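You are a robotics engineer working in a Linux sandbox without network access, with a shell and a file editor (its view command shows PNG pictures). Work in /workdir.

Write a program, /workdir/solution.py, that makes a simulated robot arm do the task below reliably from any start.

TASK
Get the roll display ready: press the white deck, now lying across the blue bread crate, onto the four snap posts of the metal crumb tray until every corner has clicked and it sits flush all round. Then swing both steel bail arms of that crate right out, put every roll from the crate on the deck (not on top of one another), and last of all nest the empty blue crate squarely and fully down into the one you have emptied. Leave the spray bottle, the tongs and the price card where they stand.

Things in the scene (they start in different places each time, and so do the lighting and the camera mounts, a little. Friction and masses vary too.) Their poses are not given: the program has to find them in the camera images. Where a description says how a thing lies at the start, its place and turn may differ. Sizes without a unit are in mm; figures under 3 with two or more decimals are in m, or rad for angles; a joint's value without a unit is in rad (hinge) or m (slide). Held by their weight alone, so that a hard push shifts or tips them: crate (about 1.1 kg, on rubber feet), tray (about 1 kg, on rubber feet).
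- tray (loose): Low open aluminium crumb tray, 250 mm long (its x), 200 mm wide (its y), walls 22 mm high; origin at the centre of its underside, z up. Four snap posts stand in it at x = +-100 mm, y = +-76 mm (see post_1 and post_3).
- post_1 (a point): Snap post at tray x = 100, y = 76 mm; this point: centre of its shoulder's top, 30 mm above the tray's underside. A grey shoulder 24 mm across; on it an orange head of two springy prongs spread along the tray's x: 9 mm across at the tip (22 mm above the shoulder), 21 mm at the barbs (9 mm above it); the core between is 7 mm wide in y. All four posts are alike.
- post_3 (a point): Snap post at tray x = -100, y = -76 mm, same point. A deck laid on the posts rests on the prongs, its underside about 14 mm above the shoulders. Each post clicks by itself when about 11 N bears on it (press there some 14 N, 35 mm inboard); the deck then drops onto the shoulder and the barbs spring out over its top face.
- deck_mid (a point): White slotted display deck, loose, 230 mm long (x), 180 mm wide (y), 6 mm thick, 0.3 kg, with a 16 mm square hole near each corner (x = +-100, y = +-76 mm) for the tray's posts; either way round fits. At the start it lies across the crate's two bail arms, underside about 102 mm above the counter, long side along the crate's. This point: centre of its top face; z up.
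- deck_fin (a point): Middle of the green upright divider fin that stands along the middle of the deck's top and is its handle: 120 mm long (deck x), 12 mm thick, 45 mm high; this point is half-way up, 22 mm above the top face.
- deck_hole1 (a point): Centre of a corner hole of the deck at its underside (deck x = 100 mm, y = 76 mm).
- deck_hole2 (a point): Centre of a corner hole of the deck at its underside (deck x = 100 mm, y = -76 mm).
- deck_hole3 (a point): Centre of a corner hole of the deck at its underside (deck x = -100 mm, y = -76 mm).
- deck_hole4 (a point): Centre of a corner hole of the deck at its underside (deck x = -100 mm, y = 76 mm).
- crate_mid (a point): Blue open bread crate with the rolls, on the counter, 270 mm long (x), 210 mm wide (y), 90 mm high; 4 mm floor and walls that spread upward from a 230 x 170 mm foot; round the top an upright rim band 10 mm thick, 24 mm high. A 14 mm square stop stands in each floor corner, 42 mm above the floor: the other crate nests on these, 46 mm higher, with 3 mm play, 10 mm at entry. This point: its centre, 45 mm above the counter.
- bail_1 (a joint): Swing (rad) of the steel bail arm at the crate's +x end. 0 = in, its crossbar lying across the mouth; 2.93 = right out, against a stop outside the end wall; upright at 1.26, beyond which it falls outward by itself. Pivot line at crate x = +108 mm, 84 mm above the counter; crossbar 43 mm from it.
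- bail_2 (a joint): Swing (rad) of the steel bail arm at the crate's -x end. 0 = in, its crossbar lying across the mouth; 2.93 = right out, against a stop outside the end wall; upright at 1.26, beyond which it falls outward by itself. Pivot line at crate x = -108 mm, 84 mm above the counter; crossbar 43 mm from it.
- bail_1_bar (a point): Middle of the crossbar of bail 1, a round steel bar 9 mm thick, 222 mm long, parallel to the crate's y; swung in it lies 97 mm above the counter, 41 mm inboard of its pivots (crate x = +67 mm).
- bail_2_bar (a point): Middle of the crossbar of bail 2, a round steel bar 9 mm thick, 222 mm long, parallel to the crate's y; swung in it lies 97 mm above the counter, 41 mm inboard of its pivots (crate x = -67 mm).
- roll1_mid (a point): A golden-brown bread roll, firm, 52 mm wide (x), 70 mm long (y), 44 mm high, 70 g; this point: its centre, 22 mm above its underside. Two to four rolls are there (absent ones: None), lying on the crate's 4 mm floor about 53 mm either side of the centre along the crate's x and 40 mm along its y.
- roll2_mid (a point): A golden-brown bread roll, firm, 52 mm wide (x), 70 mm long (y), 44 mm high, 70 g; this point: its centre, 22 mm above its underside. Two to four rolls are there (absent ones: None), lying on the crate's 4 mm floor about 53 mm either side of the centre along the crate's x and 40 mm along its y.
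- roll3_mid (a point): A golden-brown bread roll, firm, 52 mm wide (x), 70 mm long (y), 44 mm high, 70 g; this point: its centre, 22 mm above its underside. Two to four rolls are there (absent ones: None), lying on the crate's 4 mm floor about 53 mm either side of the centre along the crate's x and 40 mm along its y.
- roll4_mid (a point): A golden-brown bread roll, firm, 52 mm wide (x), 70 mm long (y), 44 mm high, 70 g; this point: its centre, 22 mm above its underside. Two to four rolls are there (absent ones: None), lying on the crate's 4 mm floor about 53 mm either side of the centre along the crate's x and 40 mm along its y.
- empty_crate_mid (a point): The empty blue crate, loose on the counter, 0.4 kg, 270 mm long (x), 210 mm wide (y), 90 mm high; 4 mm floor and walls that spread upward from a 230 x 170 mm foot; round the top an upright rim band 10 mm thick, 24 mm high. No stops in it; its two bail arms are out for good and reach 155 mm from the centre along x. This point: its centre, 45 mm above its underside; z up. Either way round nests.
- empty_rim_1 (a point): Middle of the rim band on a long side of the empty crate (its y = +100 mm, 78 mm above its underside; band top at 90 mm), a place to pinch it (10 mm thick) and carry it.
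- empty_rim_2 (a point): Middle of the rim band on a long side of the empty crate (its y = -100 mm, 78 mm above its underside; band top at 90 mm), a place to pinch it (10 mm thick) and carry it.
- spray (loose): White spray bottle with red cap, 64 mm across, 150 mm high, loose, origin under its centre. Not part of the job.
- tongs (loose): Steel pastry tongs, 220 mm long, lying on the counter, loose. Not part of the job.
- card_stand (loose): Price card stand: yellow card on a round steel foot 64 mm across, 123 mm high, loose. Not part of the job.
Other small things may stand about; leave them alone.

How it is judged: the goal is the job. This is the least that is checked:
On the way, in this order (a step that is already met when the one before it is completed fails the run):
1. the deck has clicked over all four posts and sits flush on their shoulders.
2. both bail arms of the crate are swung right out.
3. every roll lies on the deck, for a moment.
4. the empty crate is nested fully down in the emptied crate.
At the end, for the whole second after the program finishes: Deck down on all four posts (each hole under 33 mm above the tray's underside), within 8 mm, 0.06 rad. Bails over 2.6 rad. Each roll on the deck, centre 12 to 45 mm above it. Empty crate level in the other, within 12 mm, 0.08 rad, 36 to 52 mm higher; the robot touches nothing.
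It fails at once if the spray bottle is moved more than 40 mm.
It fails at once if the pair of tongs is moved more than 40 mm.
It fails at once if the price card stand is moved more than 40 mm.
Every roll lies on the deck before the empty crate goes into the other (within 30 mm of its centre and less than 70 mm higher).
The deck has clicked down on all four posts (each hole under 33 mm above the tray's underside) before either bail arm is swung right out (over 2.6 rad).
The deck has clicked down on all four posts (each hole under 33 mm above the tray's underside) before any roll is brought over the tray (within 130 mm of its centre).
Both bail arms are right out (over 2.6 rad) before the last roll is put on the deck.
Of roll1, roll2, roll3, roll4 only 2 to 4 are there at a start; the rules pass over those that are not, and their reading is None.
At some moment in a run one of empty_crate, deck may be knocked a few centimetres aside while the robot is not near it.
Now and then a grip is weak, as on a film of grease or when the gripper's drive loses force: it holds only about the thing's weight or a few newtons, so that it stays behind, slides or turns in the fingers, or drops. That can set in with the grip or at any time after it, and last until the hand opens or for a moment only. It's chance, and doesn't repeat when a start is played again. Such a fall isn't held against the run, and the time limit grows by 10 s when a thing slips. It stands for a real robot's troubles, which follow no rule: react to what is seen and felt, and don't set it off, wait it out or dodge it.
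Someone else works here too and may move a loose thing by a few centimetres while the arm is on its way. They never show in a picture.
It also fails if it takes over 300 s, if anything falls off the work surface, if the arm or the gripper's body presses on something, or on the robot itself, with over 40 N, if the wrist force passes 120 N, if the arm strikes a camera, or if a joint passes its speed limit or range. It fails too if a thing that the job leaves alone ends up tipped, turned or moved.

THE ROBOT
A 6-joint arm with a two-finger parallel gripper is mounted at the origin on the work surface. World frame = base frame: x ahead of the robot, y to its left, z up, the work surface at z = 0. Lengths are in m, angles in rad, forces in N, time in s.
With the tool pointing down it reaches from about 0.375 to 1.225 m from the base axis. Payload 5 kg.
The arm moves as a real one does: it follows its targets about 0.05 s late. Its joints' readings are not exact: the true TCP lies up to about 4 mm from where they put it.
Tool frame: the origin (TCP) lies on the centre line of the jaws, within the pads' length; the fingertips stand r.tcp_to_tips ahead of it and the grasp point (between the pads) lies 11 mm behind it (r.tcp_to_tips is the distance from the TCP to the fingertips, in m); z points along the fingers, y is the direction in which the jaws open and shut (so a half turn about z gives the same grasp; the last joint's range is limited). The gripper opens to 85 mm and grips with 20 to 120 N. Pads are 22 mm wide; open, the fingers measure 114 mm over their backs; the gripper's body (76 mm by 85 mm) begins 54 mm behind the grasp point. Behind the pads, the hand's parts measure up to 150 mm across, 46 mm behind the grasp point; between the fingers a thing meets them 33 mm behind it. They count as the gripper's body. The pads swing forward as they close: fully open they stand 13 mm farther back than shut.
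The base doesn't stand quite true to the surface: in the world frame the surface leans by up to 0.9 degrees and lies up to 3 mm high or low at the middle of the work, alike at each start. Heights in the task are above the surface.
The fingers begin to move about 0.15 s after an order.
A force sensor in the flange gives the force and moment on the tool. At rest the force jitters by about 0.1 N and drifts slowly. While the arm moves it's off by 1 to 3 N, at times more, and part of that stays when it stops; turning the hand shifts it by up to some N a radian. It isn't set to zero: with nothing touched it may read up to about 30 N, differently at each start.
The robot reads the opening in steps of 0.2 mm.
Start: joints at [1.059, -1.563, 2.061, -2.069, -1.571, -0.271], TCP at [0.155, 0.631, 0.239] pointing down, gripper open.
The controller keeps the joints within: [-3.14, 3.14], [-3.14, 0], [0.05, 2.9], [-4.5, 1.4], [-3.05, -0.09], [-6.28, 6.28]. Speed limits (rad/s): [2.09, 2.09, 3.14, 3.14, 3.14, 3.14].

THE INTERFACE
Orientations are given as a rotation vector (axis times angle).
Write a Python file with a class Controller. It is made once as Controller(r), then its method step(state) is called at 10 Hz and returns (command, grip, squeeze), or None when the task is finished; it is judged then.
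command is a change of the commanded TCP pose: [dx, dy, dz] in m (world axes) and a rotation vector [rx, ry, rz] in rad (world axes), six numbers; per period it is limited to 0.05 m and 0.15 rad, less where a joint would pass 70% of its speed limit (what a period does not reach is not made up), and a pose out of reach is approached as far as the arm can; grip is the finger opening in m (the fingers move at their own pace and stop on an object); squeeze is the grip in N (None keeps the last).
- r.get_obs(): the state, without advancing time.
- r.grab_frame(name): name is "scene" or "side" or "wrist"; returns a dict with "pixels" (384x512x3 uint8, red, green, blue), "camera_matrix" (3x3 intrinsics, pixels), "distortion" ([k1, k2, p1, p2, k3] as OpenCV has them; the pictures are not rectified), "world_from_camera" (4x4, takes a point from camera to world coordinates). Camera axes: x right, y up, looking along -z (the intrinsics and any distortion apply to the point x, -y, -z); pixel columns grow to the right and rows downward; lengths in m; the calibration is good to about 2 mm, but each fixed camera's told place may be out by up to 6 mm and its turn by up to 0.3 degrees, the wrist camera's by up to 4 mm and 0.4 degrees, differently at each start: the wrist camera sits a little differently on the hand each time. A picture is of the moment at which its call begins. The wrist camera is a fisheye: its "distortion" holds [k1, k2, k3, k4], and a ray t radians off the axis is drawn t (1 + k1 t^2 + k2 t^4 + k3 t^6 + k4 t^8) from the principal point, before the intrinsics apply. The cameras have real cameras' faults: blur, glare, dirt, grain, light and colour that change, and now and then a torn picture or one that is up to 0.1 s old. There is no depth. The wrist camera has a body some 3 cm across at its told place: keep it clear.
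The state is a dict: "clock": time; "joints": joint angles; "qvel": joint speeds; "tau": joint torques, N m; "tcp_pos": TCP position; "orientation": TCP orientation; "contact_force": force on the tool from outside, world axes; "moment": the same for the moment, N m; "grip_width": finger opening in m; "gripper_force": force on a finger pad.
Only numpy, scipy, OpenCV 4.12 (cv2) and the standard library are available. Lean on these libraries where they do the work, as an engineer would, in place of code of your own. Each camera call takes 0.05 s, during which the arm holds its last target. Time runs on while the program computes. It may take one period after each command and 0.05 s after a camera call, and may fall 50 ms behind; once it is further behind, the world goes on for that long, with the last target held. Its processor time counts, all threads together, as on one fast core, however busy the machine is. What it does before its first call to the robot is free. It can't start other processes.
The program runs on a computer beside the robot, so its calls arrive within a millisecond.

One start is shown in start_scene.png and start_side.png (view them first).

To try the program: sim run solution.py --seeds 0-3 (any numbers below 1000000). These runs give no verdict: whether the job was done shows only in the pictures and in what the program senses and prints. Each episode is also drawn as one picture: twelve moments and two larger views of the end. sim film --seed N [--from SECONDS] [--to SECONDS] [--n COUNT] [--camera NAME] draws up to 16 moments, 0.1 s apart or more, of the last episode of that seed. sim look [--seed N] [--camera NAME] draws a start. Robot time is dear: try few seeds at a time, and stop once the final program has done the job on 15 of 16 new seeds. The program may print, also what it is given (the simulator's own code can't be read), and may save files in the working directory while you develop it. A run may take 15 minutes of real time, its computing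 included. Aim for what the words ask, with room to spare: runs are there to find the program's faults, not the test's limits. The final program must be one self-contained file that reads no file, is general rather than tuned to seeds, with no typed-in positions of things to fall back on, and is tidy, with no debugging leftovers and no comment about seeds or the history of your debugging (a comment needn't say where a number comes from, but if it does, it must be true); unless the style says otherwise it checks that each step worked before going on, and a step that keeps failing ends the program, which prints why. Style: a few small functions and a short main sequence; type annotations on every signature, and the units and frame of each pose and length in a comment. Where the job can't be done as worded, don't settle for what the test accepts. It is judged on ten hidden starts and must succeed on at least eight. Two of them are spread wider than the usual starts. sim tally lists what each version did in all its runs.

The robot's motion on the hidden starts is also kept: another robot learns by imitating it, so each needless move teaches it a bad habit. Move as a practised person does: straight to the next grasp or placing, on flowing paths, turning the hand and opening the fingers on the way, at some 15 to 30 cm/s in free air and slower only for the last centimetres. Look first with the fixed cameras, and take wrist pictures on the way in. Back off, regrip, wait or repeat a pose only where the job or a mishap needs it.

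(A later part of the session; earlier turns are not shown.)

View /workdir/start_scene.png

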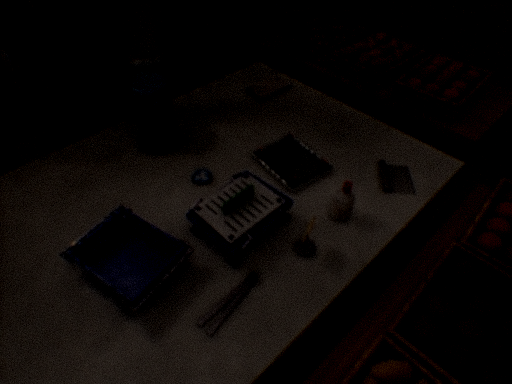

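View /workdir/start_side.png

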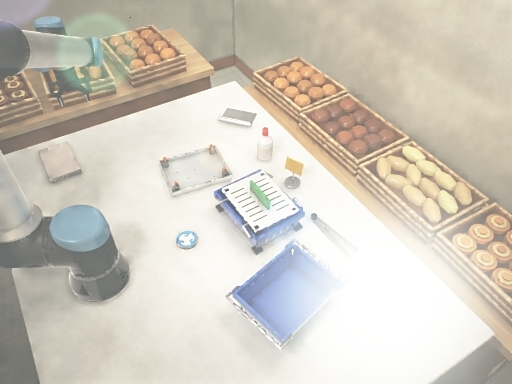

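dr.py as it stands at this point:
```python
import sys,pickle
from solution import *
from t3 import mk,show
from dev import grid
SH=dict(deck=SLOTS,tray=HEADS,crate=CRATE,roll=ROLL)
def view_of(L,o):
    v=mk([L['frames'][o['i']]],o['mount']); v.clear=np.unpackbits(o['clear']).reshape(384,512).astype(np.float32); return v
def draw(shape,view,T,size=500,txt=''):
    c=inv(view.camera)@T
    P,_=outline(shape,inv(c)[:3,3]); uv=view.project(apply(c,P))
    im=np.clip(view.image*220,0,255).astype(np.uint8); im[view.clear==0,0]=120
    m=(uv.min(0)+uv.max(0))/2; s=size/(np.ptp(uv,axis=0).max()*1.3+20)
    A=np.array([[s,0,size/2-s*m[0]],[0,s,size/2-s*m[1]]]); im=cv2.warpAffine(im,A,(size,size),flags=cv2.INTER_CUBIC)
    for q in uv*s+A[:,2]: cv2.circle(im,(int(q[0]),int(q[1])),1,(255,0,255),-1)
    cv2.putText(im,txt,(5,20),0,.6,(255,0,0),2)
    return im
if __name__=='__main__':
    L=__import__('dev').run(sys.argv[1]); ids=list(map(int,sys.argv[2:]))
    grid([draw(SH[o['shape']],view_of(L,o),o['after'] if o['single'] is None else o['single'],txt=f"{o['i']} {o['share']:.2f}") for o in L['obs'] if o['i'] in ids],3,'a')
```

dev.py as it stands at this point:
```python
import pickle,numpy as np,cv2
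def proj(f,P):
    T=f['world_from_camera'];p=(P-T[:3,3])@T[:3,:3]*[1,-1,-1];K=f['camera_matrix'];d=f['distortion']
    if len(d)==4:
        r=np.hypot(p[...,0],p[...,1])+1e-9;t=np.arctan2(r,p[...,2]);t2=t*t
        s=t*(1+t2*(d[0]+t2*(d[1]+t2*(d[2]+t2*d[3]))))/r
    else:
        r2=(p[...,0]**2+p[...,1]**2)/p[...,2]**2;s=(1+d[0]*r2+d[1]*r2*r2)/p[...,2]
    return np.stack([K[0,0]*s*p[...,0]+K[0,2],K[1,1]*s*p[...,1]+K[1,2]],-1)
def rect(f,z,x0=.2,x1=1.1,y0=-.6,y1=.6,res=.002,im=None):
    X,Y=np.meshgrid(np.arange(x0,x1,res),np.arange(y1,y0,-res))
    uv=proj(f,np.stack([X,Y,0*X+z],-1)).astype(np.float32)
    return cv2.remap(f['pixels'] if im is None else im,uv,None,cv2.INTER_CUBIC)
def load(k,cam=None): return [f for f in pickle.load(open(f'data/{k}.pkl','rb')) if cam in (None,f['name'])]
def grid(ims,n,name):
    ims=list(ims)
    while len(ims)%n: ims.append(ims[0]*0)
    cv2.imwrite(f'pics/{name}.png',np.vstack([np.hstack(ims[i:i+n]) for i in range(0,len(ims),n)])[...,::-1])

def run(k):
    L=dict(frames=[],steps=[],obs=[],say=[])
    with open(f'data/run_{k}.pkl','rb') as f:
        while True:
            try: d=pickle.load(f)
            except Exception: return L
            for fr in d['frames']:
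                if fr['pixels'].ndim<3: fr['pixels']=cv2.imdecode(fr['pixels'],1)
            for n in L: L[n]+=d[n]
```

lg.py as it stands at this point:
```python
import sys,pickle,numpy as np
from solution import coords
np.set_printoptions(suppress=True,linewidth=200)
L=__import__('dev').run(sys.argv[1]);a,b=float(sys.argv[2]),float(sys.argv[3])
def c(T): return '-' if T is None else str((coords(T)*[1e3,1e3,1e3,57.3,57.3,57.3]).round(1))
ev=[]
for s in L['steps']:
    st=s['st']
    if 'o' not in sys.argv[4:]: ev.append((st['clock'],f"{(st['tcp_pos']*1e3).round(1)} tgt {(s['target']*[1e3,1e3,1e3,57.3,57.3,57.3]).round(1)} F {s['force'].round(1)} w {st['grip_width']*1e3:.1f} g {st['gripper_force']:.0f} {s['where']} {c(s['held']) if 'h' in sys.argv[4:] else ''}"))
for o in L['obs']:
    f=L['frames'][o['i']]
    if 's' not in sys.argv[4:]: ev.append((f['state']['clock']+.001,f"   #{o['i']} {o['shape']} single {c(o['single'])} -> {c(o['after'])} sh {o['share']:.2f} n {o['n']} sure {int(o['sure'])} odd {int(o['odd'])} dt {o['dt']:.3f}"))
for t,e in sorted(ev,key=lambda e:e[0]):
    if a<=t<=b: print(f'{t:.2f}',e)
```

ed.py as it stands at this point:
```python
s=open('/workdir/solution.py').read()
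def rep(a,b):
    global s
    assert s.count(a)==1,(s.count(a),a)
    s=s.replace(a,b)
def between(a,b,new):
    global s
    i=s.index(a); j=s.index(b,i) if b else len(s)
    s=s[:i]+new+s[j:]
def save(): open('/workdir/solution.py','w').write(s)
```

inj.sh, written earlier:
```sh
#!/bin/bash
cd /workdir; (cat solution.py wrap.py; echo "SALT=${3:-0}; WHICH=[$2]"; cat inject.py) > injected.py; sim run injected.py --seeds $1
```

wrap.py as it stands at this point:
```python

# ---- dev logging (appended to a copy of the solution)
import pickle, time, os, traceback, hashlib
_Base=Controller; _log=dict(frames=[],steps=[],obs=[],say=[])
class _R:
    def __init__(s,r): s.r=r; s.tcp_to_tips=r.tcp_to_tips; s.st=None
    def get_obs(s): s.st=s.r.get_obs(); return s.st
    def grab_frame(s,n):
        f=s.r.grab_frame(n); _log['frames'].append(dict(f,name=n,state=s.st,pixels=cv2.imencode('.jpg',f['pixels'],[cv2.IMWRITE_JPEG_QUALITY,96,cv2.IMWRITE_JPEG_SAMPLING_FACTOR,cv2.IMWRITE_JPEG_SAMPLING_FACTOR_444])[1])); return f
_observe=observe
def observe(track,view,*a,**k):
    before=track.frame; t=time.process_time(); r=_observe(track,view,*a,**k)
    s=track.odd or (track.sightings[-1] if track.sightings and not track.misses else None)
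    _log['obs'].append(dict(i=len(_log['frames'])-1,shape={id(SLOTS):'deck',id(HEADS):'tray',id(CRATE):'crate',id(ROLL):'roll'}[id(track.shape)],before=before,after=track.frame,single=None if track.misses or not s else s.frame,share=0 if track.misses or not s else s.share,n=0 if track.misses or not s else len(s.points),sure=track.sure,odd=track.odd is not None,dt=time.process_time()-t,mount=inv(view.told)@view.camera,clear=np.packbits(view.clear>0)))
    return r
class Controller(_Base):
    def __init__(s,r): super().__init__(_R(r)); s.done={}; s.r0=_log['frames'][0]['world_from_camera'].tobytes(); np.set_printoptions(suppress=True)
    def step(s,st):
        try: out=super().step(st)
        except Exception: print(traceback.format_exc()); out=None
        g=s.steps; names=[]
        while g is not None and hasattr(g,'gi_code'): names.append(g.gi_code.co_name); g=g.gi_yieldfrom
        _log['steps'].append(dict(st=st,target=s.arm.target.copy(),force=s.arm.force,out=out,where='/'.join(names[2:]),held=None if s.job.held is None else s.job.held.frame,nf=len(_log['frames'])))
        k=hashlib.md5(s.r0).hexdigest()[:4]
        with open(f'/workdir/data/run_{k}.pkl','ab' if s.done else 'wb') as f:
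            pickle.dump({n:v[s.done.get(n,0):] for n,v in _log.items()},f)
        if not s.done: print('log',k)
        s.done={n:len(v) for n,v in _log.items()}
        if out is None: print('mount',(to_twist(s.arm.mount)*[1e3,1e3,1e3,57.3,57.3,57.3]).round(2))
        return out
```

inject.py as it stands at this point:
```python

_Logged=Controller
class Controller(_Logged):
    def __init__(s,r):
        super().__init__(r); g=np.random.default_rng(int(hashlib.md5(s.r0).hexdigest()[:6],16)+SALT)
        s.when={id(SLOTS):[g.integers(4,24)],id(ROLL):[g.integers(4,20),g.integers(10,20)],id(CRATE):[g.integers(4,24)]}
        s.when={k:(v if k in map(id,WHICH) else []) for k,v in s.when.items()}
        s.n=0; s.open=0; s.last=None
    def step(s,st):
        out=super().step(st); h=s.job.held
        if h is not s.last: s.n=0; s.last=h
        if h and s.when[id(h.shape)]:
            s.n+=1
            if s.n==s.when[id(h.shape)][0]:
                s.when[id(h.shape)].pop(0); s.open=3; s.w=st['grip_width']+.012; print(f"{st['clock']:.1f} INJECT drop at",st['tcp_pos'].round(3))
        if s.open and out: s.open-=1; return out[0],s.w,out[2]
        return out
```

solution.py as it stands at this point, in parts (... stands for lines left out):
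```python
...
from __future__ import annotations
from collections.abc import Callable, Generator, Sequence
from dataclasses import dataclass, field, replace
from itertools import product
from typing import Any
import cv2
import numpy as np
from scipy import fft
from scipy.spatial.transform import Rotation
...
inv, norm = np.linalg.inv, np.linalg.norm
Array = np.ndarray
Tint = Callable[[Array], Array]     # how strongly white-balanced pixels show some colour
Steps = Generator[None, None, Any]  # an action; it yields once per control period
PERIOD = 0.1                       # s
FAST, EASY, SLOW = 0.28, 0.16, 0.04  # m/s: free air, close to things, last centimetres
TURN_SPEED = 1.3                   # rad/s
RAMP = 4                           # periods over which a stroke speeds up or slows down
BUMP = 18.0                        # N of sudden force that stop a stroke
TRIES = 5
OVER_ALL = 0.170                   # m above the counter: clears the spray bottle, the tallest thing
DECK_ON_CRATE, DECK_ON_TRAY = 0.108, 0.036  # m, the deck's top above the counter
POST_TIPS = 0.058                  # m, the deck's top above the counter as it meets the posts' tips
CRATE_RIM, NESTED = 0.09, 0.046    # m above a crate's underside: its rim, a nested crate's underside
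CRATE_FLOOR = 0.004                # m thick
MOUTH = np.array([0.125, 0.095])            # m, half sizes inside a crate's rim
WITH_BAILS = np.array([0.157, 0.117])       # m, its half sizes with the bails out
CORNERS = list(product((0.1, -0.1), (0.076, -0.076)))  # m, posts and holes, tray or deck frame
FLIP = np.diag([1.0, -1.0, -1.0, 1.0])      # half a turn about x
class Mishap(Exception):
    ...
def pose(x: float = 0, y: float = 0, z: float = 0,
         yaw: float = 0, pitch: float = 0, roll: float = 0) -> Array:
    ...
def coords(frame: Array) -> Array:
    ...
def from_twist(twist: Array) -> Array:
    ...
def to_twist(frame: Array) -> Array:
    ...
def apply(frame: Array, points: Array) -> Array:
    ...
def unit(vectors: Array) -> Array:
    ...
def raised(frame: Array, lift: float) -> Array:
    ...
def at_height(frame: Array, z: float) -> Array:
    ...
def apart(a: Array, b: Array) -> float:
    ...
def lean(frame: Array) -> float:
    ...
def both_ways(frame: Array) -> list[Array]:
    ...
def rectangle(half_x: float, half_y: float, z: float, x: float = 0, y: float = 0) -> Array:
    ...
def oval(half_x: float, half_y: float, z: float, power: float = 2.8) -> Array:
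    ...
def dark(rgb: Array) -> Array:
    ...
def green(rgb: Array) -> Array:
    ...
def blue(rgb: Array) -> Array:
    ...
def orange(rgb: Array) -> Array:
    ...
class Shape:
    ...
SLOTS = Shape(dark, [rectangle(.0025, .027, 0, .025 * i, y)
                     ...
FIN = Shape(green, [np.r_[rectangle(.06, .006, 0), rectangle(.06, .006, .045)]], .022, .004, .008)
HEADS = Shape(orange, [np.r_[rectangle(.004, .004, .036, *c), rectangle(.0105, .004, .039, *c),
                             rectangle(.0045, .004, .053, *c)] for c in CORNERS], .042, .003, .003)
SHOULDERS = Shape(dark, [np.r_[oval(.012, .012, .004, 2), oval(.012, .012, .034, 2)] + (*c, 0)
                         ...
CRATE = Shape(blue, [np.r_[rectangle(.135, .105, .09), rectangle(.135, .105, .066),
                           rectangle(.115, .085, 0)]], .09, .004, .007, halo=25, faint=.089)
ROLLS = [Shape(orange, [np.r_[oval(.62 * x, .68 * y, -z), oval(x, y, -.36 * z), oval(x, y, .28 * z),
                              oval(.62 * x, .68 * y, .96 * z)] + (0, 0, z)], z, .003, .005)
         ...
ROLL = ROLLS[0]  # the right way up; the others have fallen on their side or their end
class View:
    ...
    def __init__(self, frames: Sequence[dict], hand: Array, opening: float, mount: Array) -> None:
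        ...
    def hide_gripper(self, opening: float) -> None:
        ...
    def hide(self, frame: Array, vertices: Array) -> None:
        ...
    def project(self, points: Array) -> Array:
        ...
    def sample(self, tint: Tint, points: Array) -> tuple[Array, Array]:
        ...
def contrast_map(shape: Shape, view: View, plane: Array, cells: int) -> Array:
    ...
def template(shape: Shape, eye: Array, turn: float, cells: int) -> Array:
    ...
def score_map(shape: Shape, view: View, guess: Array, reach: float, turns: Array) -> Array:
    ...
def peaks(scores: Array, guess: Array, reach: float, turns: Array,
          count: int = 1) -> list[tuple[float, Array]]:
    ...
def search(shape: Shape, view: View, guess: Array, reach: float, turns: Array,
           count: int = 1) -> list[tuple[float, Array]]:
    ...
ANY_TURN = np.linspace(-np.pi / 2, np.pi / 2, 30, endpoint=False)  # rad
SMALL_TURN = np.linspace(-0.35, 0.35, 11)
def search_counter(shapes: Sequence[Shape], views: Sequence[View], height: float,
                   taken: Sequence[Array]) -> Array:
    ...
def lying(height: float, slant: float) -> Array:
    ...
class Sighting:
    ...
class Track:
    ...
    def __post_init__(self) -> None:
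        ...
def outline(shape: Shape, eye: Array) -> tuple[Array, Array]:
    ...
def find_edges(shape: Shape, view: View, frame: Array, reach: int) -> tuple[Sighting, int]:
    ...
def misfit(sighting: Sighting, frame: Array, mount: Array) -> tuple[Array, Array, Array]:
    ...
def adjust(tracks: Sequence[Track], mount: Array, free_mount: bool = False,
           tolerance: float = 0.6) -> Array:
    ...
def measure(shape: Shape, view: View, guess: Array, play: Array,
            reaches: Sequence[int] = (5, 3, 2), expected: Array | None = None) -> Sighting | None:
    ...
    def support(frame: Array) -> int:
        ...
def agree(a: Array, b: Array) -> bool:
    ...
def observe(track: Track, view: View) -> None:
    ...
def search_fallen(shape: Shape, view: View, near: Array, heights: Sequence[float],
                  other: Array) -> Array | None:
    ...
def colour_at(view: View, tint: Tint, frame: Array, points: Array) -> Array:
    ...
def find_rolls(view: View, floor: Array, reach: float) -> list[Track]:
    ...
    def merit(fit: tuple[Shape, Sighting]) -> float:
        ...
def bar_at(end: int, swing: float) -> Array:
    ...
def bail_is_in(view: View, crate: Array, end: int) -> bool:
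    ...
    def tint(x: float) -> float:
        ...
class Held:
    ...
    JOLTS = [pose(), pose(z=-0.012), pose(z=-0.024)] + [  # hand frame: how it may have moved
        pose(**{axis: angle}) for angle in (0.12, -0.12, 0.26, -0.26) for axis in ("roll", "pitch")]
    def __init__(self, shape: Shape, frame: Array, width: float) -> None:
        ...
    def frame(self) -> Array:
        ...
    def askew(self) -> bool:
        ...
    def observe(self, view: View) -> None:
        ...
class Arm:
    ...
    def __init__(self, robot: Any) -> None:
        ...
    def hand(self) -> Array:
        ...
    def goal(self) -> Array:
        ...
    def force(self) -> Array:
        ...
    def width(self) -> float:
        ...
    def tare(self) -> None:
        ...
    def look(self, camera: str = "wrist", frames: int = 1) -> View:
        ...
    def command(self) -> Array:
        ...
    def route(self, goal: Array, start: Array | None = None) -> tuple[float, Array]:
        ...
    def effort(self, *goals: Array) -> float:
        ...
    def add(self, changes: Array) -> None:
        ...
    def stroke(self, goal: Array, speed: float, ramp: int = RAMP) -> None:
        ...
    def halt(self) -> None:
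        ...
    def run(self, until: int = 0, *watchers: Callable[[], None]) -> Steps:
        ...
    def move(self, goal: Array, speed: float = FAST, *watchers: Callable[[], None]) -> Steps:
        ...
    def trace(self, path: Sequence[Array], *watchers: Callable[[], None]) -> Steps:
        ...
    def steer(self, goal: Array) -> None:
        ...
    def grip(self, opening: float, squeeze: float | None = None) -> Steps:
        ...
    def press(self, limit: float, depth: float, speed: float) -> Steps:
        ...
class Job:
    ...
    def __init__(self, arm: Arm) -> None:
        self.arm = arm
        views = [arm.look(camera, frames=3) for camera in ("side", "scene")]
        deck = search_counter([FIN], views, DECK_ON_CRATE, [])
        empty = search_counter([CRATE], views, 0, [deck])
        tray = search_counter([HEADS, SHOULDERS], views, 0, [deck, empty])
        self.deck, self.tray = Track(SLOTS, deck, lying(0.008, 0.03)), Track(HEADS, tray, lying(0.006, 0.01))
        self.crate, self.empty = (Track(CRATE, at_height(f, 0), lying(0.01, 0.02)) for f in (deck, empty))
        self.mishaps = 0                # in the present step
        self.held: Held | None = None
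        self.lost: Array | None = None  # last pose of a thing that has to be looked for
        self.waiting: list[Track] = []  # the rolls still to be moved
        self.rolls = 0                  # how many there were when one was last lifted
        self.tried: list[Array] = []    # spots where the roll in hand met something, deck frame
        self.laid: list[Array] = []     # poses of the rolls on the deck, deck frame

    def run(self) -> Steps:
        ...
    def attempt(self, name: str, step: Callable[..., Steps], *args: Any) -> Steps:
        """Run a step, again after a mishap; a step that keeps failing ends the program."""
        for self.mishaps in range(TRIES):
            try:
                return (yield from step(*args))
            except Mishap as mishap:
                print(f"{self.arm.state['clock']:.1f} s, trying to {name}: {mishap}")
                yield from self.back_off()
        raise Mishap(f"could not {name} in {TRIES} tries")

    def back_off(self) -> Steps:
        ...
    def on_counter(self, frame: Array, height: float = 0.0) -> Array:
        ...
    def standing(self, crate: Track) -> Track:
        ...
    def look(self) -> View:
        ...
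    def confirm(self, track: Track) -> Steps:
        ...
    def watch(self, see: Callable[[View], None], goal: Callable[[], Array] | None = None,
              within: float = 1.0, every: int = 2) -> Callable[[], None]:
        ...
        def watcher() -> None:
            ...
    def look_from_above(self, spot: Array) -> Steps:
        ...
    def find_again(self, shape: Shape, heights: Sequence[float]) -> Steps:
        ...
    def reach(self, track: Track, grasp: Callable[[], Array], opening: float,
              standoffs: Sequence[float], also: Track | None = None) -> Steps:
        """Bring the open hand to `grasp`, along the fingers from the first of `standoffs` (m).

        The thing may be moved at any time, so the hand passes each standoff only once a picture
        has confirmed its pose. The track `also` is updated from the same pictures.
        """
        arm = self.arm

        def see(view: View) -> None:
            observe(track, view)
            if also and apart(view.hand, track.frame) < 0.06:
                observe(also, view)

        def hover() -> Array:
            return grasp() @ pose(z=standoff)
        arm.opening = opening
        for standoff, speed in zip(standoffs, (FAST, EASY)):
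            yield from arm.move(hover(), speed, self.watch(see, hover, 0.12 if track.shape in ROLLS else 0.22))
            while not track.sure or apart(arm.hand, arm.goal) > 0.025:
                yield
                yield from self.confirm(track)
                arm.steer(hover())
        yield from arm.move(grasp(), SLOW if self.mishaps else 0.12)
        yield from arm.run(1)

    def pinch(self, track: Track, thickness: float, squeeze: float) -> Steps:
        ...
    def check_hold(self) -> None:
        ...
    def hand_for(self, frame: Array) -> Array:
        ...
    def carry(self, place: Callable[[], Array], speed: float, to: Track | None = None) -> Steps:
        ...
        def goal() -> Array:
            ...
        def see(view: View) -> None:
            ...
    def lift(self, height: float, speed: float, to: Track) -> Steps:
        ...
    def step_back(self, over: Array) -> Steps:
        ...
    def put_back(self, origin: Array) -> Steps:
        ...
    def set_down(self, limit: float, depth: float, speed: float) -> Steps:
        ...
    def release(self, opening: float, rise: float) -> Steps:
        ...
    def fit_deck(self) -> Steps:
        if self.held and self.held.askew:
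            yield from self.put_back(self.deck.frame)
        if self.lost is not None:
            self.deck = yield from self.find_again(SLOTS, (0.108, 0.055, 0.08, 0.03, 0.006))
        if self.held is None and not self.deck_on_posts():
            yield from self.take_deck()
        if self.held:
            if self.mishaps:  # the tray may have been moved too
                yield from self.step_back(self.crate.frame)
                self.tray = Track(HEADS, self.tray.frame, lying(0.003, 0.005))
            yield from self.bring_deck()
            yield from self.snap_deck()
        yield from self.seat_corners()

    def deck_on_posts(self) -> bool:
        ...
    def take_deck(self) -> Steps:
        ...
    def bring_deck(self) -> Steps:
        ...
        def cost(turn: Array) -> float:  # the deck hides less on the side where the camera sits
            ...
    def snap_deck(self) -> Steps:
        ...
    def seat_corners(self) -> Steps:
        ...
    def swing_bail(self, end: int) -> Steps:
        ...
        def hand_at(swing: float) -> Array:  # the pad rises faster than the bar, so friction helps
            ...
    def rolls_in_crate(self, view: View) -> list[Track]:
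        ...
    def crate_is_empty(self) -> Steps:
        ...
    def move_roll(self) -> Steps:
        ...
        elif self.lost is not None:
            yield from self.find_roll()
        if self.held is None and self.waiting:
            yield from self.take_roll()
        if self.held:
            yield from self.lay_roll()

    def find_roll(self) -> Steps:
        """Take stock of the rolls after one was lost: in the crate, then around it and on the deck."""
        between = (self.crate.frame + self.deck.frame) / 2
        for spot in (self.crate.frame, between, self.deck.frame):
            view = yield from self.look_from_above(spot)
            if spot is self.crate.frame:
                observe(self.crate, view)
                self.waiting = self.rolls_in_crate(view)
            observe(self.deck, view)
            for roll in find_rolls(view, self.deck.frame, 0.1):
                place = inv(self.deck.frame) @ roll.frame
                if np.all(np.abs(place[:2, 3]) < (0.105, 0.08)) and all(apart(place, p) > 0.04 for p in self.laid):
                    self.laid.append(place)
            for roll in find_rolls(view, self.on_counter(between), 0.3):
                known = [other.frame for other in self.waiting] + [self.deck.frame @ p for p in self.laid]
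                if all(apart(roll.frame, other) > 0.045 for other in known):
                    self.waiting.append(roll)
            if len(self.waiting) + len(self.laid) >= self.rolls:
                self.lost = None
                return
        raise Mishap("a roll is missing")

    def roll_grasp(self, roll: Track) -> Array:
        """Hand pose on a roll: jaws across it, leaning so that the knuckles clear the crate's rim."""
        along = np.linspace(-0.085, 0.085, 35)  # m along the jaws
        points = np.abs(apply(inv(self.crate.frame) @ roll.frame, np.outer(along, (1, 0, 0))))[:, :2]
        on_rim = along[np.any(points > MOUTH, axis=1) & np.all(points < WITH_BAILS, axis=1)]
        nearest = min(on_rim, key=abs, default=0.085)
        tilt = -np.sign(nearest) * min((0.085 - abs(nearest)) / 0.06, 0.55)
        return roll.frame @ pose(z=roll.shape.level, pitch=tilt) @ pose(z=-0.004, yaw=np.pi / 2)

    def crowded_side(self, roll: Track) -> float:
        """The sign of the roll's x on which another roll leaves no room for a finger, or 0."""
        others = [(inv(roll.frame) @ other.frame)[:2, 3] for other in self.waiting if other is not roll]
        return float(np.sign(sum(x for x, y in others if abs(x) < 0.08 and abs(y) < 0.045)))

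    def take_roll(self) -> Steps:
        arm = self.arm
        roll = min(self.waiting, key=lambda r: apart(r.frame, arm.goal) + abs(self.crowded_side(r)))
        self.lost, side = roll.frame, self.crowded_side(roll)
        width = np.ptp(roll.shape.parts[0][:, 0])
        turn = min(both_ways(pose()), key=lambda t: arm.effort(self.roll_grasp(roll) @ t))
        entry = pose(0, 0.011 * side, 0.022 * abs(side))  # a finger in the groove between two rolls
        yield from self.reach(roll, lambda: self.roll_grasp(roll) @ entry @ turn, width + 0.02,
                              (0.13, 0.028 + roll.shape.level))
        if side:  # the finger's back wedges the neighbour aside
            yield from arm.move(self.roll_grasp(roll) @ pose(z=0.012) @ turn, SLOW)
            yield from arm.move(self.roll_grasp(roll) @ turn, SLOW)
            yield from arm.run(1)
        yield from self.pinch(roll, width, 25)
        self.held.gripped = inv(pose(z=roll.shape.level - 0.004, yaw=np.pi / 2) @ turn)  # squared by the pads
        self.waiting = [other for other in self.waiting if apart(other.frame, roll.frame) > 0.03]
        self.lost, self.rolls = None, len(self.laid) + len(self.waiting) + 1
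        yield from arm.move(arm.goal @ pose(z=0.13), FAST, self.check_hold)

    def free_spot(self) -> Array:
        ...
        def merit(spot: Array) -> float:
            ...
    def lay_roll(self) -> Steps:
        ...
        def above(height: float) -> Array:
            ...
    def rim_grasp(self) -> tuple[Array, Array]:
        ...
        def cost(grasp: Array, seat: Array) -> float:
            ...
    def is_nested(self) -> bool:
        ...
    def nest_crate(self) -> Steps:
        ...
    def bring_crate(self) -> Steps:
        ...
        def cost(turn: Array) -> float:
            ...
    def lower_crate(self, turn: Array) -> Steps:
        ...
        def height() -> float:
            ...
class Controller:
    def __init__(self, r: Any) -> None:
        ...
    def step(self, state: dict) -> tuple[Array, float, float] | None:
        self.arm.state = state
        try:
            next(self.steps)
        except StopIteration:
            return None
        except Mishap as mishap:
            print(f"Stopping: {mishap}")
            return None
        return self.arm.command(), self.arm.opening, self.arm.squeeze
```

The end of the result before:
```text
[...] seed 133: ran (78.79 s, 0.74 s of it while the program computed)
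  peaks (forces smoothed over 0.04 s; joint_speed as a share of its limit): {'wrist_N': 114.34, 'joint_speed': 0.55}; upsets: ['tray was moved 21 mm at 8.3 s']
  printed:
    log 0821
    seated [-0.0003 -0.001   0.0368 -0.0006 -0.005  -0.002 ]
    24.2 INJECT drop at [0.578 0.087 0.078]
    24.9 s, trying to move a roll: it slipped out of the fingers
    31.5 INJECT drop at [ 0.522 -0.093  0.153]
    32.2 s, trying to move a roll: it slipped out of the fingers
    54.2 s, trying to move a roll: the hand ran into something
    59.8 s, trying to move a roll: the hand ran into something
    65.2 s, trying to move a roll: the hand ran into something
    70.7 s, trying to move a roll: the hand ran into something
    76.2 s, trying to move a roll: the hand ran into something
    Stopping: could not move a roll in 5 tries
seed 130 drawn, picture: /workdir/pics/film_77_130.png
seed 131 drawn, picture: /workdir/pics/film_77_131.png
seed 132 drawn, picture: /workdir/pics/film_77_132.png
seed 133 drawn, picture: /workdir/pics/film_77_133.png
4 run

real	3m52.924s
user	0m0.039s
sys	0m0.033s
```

```bash
cd /workdir; sed -i "s/id(ROLL):'roll'}\[id(track.shape)\]/id(ROLL):'roll',id(ROLLS[1]):'roll1',id(ROLLS[2]):'roll2'}[id(track.shape)]/" wrap.py; sed -i 's/roll=ROLL)/roll=ROLL,roll1=ROLLS[1],roll2=ROLLS[2])/' dr.py; sed -i 's/if h and s.when\[id(h.shape)\]:/if h and s.when.get(id(h.shape)):/' inject.py
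python3 -c "
from dr import *
from dev import run
ims=[]
for k,ts in(('a7ab',(22,24.5,32.3,35.5)),('5a27',(24,33.5,40,44)),('4815',(35,44.5,46,48)),('0821',(33.5,51.5,53,55.5))):
    L=run(k)
    for t in ts:
        f=([f for f in L['frames'] if f['state']['clock']>t]+L['frames'][-1:])[0]
        im=cv2.resize(f['pixels'][80:280,130:370],None,fx=2,fy=2,interpolation=cv2.INTER_CUBIC);cv2.putText(im,'%s %.1f'%(k,f['state']['clock']),(3,18),0,.6,(255,0,0),2);ims.append(im)
grid(ims,4,'a')"; python3 lg.py a7ab 22.2 23.5 s | ./sq | awk '{printf "%s w%s g%s | ", $1,$(NF-3),$(NF-1)}'; python3 lg.py 4815 44 47 o | ./sq| cut -c1-110; python3 lg.py 0821 52.5 54.3 | ./sq | tail -7
```

View /workdir/pics/a.png

```text
22.23 w72.0 g0 | 22.33 w72.0 g0 | 22.43 w72.0 g0 | 22.53 w72.0 g0 | 22.63 w72.0 g0 | 22.73 w66.2 g0 | 22.83 w55.3 g24 | 22.93 w55.3 g25 | 23.03 w51.7 g33 | 23.13 w51.9 g5 | 23.23 w51.9 g3 | 23.33 w42.8 g0 | 23.43 w27.1 g0 | 45.23 #86 roll - -> [825.4 42.5 5.8 4.1 -0.1 -0.1] sh 0.00 n 0 sure 0 odd 0
45.48 #87 roll - -> [825.4 42.5 5.8 4.1 -0.1 -0.1] sh 0.00 n 0 sure 0 odd 0
45.63 #88 roll - -> [825.4 42.5 5.8 4.1 -0.1 -0.1] sh 0.00 n 0 sure 0 odd 0
45.78 #89 roll - -> [825.4 42.5 5.8 4.1 -0.1 -0.1] sh 0.00 n 0 sure 0 odd 0
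45.93 #90 roll - -> [825.4 42.5 5.8 4.1 -0.1 -0.1] sh 0.00 n 0 sure 0 odd 0
46.08 #91 roll - -> [825.4 42.5 5.8 4.1 -0.1 -0.1] sh 0.00 n 0 sure 0 odd 0
46.23 #92 roll - -> [825.4 42.5 5.8 4.1 -0.1 -0.1] sh 0.00 n 0 sure 0 odd 0
46.38 #93 roll - -> [825.4 42.5 5.8 4.1 -0.1 -0.1] sh 0.00 n 0 sure 0 odd 0
46.53 #94 roll - -> [825.4 42.5 5.8 4.1 -0.1 -0.1] sh 0.00 n 0 sure 0 odd 0
46.68 #95 roll - -> [825.4 42.5 5.8 4.1 -0.1 -0.1] sh 0.00 n 0 sure 0 odd 0
53.62 [580.5 -8.6 110.7] tgt [580.5 -11.6 93.5 0.3 0. -9.6] F [2.6 2.7 1.5] w 72.0 g 0 /take_roll/reach/move/run 
53.73 [580.5 -10.7 98.7] tgt [580.5 -13.4 82.8 0.2 0. -9.6] F [0.8 0.9 1.7] w 72.0 g 0 /take_roll/reach/move/run 
53.83 [580.5 -12.6 87.6] tgt [580.5 -15.1 73. 0.2 0. -9.6] F [2.8 2.1 0.1] w 72.0 g 0 /take_roll/reach/move/run 
53.92 [580.5 -14.3 77.4] tgt [580.5 -16.7 63.1 0.2 0. -9.6] F [2.3 0.8 0.4] w 72.0 g 0 /take_roll/reach/move/run 
54.02 [580.5 -16. 67.5] tgt [580.5 -18. 55.7 0.2 0. -9.6] F [1.9 1.9 0.4] w 72.0 g 0 /take_roll/reach/run 
54.12 [580.4 -17.4 58.9] tgt [580.5 -18.8 50.8 0.2 0. -9.6] F [2.4 1.4 0.5] w 72.0 g 0 /take_roll/reach/run 
54.23 [582.9 -19. 55.5] tgt [582.9 -19. 55.5 0.2 -0.3 -9.7] F [-29.4 11.3 111.6] w 72.2 g 56 back_off/grip
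```

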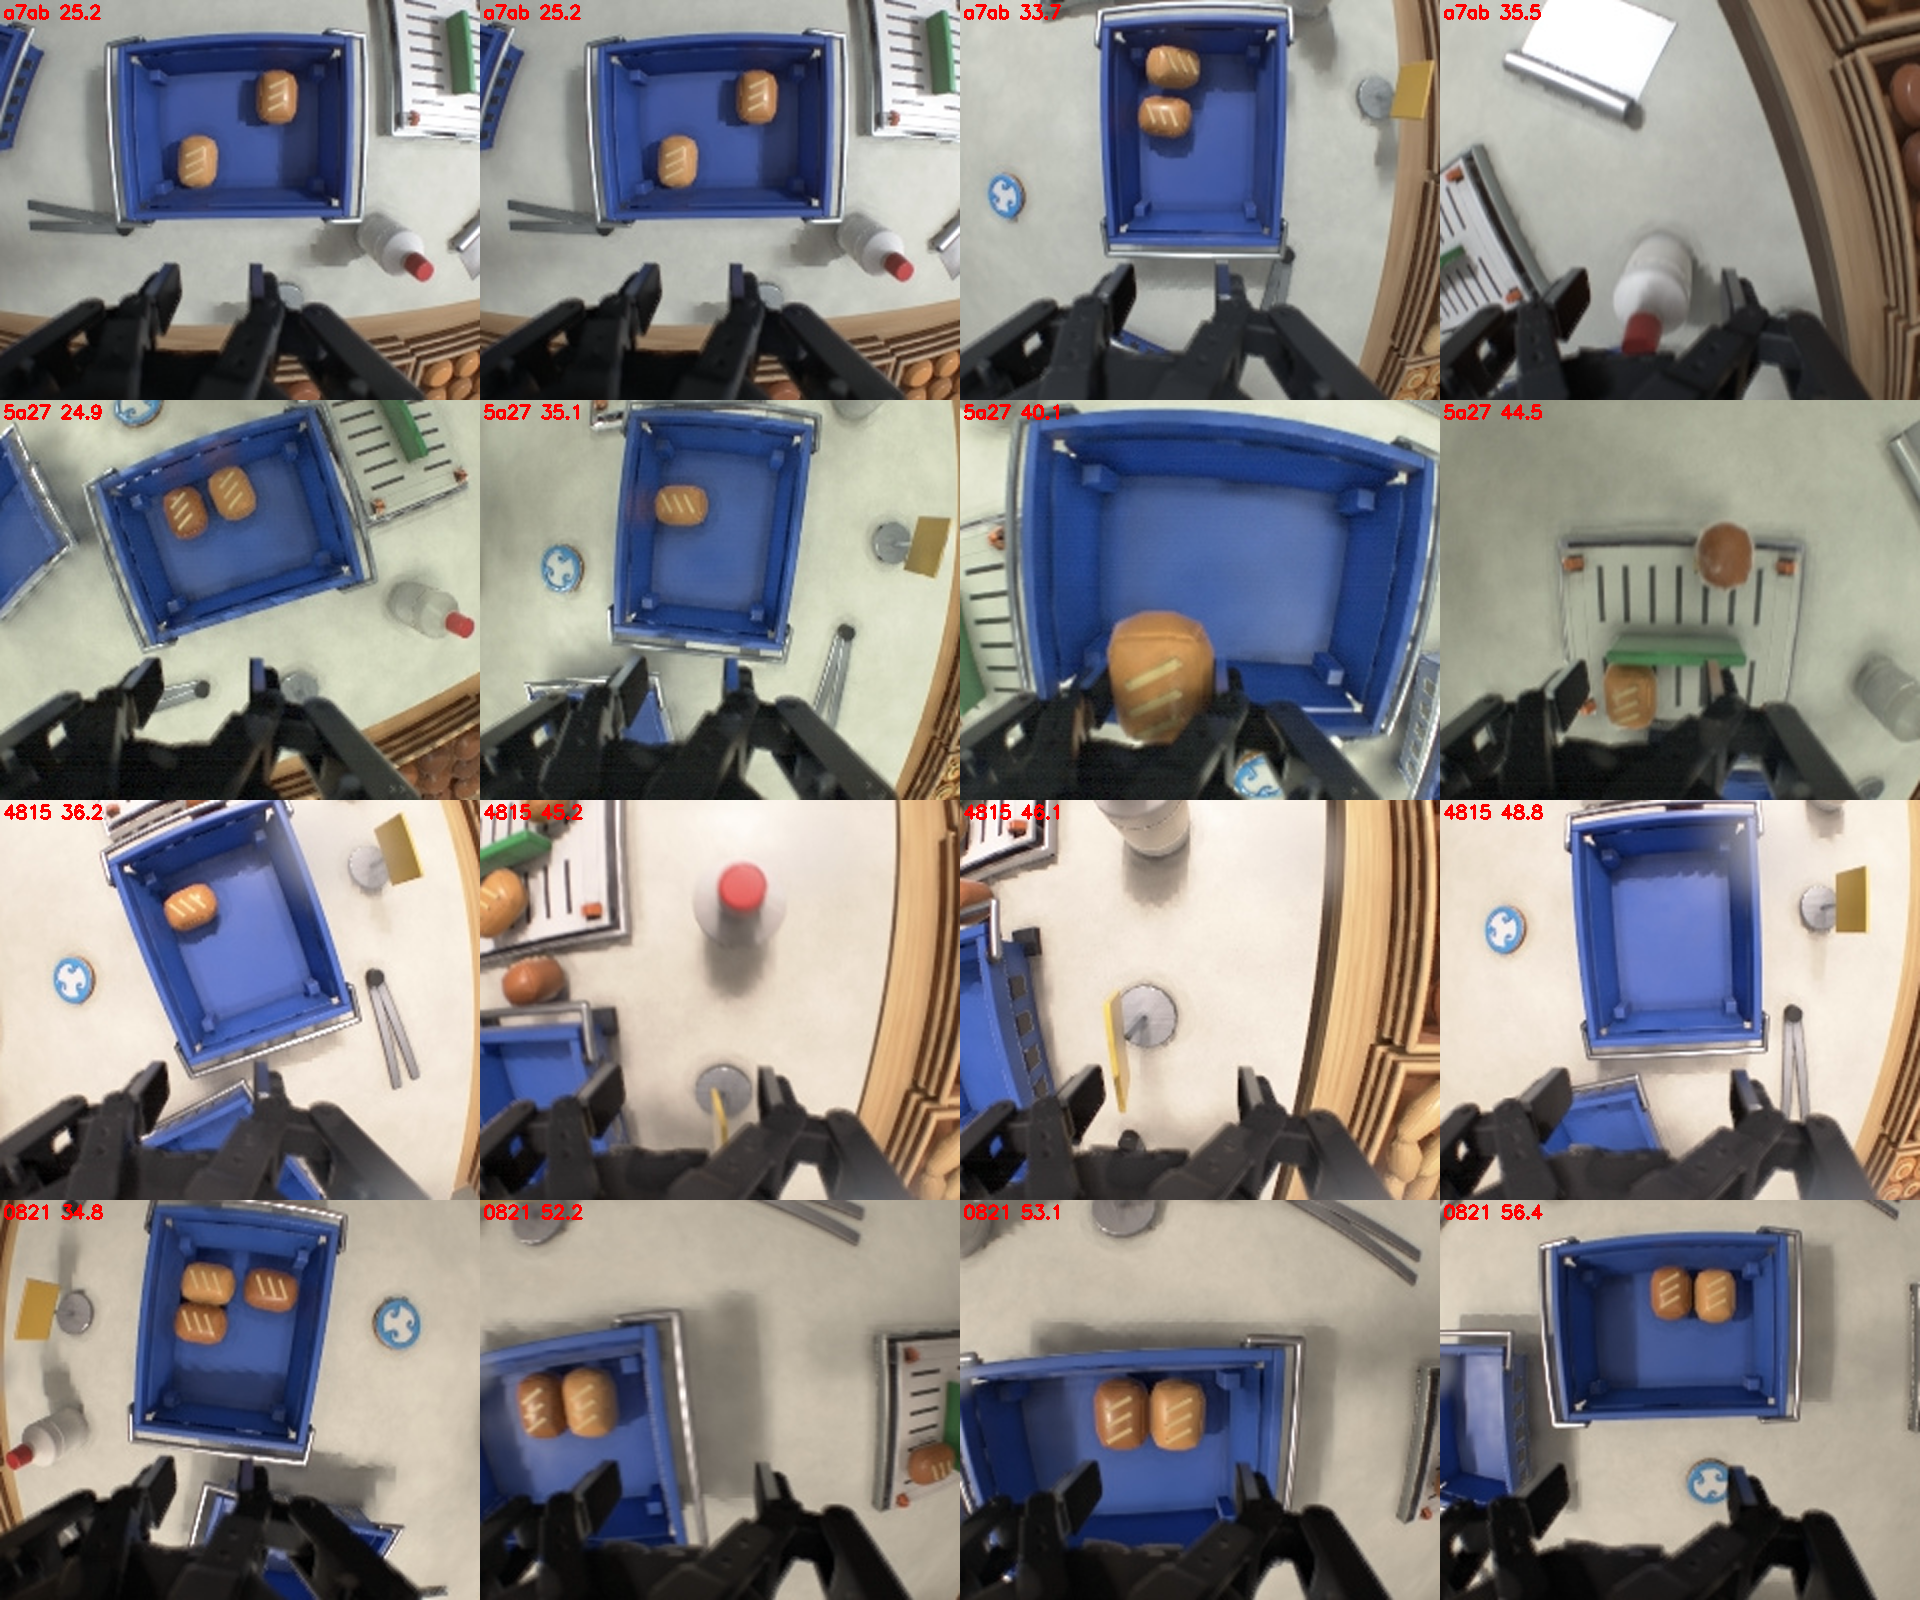

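```bash
cd /workdir; python3 - <<'E'
from ed import *
between("    def find_roll(","    def roll_grasp",'''    def find_roll(self) -> Steps:
        """Take stock of the rolls after one was lost: in the crate, on the deck, on the counter."""
        between, glimpsed = (self.crate.frame + self.deck.frame) / 2, []
        for spot in (self.crate.frame, between, self.deck.frame, self.lost):
            view = yield from self.look_from_above(spot)
            if spot is self.crate.frame:
                observe(self.crate, view)
                self.waiting = self.rolls_in_crate(view)
            observe(self.deck, view)
            for roll in find_rolls(view, self.deck.frame, 0.1):
                place = inv(self.deck.frame) @ roll.frame
                if np.all(np.abs(place[:2, 3]) < (0.1, 0.075)) and self.is_new(roll):
                    self.laid.append(place)
            loose = find_rolls(view, self.on_counter(between), 0.3)
            for roll in loose:  # only what lies on the counter stays put between two viewpoints
                if self.is_new(roll) and any(0 < apart(roll.frame, g.frame) < 0.012 for g in glimpsed):
                    self.waiting.append(roll)
            glimpsed += loose
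            if len(self.waiting) + len(self.laid) >= self.rolls:
                self.lost = None
                return
        raise Mishap("a roll is missing")

    def is_new(self, roll: Track) -> bool:
        known = [other.frame for other in self.waiting] + [self.deck.frame @ p for p in self.laid]
        return all(apart(roll.frame, other) > 0.04 for other in known)

''')
rep("any(0 < apart(","any(apart(")
between("    def crowded_side","        yield from self.pinch(roll, width",'''    def neighbour(self, roll: Track) -> float:
        """Where along the roll's x (m) another roll leaves no room for a finger, or 0."""
        others = [(inv(roll.frame) @ other.frame)[:2, 3] for other in self.waiting if other is not roll]
        return min((x for x, y in others if abs(x) < 0.08 and abs(y) < 0.045), key=abs, default=0.0)

    def wedge_in(self, roll: Track, grasp: Array, opening: float) -> Steps:
        """Feel a fingertip into the groove between two rolls and push the neighbour aside."""
        arm, beside = self.arm, self.neighbour(roll)
        hand = inv(roll.frame) @ grasp  # roll frame
        tip = apply(hand, np.array([0, np.sign(beside * hand[0, 1]) * (opening / 2 + 0.004), -0.005]))
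        entry = pose(beside / 2 - tip[0], 0, 2 * roll.shape.level + 0.006 - tip[2]) @ hand
        yield from self.reach(roll, lambda: roll.frame @ entry, opening, (0.1, 0.015))
        grasp = roll.frame @ hand
        arm.tare()
        yield from arm.press(3, arm.goal[2, 3] - grasp[2, 3], 0.015)
        arm.halt()
        yield from arm.move(at_height(grasp, arm.goal[2, 3]), 0.02)
        yield from arm.run()
        yield from arm.press(12, arm.goal[2, 3] - grasp[2, 3], 0.025)

    def take_roll(self) -> Steps:
        arm = self.arm
        roll = min(self.waiting, key=lambda r: apart(r.frame, arm.goal) if not self.neighbour(r)
                   else 2 - apart(r.frame, self.crate.frame))  # of a pair, the one nearer the wall
        self.lost, width = roll.frame, np.ptp(roll.shape.parts[0][:, 0])
        turn = min(both_ways(pose()), key=lambda t: arm.effort(self.roll_grasp(roll) @ t))
        if self.neighbour(roll):
            yield from self.wedge_in(roll, self.roll_grasp(roll) @ turn, width + 0.02)
        else:
            yield from self.reach(roll, lambda: self.roll_grasp(roll) @ turn, width + 0.02,
                                  (0.13, 0.028 + roll.shape.level))
''')
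rep("        for self.mishaps in range(TRIES):\n","        for _ in range(TRIES):\n            self.careful = name in self.troubled\n")
rep("""{mishap}")
                yield from self.back_off()""","""{mishap}")
                self.troubled.add(name)
                yield from self.back_off()""")
rep("        self.mishaps = 0                # in the present step\n","        self.troubled: set[str] = set()  # the steps that have had a mishap\n        self.careful = False            # the present step is one of them\n")
rep("SLOW if self.mishaps else","SLOW if self.careful else");rep("if self.mishaps:","if self.careful:")
save()
E
time ./inj.sh 130-133 ROLL,CRATE | grep -v "contact\|pressed\|mount\|seated"
```

```text
seed 130: ran (49.25 s, 1.2 s of it while the program computed)
  peaks (forces smoothed over 0.04 s; joint_speed as a share of its limit): {'wrist_N': 52.9, 'joint_speed': 0.55}; upsets: ['tray was moved 34 mm at 2.0 s', 'empty_crate knocked at 43.8 s']
  printed:
    log a7ab
    23.6 INJECT drop at [0.638 0.103 0.153]
    24.1 INJECT drop at [0.588 0.203 0.153]
    24.9 s, trying to move a roll: it slipped out of the fingers
    29.9 s, trying to move a roll: a roll is missing
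    38.0 s, trying to move a roll: it is not to be seen where it should be
    43.3 s, trying to move a roll: a roll is missing
    47.7 s, trying to move a roll: a roll is missing
    Stopping: could not move a roll in 5 tries
seed 131: ran (91.77 s, 2.58 s of it while the program computed)
  peaks (forces smoothed over 0.04 s; joint_speed as a share of its limit): {'wrist_N': 67.1, 'joint_speed': 0.58}; upsets: ['empty_crate knocked at 63.7 s']
  printed:
    log 5a27
    22.4 INJECT drop at [0.51  0.086 0.053]
    23.0 s, trying to move a roll: it slipped out of the fingers
    29.8 s, trying to move a roll: the hand ran into something
    30.9 s, trying to move a roll: it slipped out of the fingers
    40.5 INJECT drop at [0.527 0.272 0.152]
    41.3 s, trying to move a roll: it slipped out of the fingers
    nested? [-0.3582  0.1253 -0.0007 -2.9293 -0.0001 -0.0002]
    68.9 INJECT drop at [ 0.385 -0.157  0.251]
    69.6 s, trying to nest the empty crate: it slipped out of the fingers
    nested? [-0.0209  0.0127  0.0692  2.9845 -0.5262  0.1527]
    73.8 s, trying to nest the empty crate: it is not to be seen where it should be
    nested? [-0.004  -0.0218  0.0356  3.082   0.1194  0.3542]
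    79.1 s, trying to nest the empty crate: it is not to be seen where it should be
    nested? [-0.0131  0.0025  0.0384  3.0542 -0.4349  0.1031]
    83.5 s, trying to nest the empty crate: it is not to be seen where it should be
    nested? [-0.0141  0.0051  0.0429  3.0211 -0.4424  0.1347]
    89.9 s, trying to nest the empty crate: it is not to be seen where it should be
    Stopping: could not nest the empty crate in 5 tries
seed 132: ran (73.56 s, 1.41 s of it while the program computed)
  peaks (forces smoothed over 0.04 s; joint_speed as a share of its limit): {'wrist_N': 93.14, 'joint_speed': 0.53}
  printed:
    log 4815
    23.9 INJECT drop at [0.567 0.234 0.153]
    24.7 s, trying to move a roll: it slipped out of the fingers
    34.1 INJECT drop at [0.514 0.119 0.156]
    34.9 s, trying to move a roll: it slipped out of the fingers
    54.1 s, trying to move a roll: the hand ran into something
    55.2 s, trying to move a roll: it slipped out of the fingers
    62.1 s, trying to move a roll: the hand ran into something
    67.7 s, trying to move a roll: a roll is missing
    71.9 s, trying to move a roll: a roll is missing
    Stopping: could not move a roll in 5 tries
seed 133: ran (100.28 s, 0.93 s of it while the program computed)
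  peaks (forces smoothed over 0.04 s; joint_speed as a share of its limit): {'wrist_N': 74.28, 'joint_speed': 0.64}; upsets: ['tray was moved 21 mm at 14.2 s']
  printed:
    log 0821
    6.0 s, trying to fit the deck: it slipped out of the fingers
    30.2 INJECT drop at [0.58  0.083 0.082]
    30.9 s, trying to move a roll: it slipped out of the fingers
    37.2 INJECT drop at [ 0.523 -0.096  0.157]
    38.0 s, trying to move a roll: it slipped out of the fingers
    64.6 s, trying to move a roll: the fingers closed to 0 mm
    68.7 s, trying to move a roll: the hand ran into something
    nested? [-0.3892 -0.1326  0.003   1.5481 -0.0004  0.0036]
    96.2 INJECT drop at [0.441 0.029 0.223]
    97.1 s, trying to nest the empty crate: it slipped out of the fingers
    nested? [-0.0009 -0.005   0.0463 -0.0001  0.0001 -0.0003]
    nested? [-0.0008 -0.0051  0.0466 -0.0012  0.0006 -0.    ]
seed 130 drawn, picture: /workdir/pics/film_81_130.png
seed 131 drawn, picture: /workdir/pics/film_81_131.png
seed 132 drawn, picture: /workdir/pics/film_81_132.png
seed 133 drawn, picture: /workdir/pics/film_81_133.png
4 run

real	5m51.455s
user	0m0.073s
sys	0m0.032s
```

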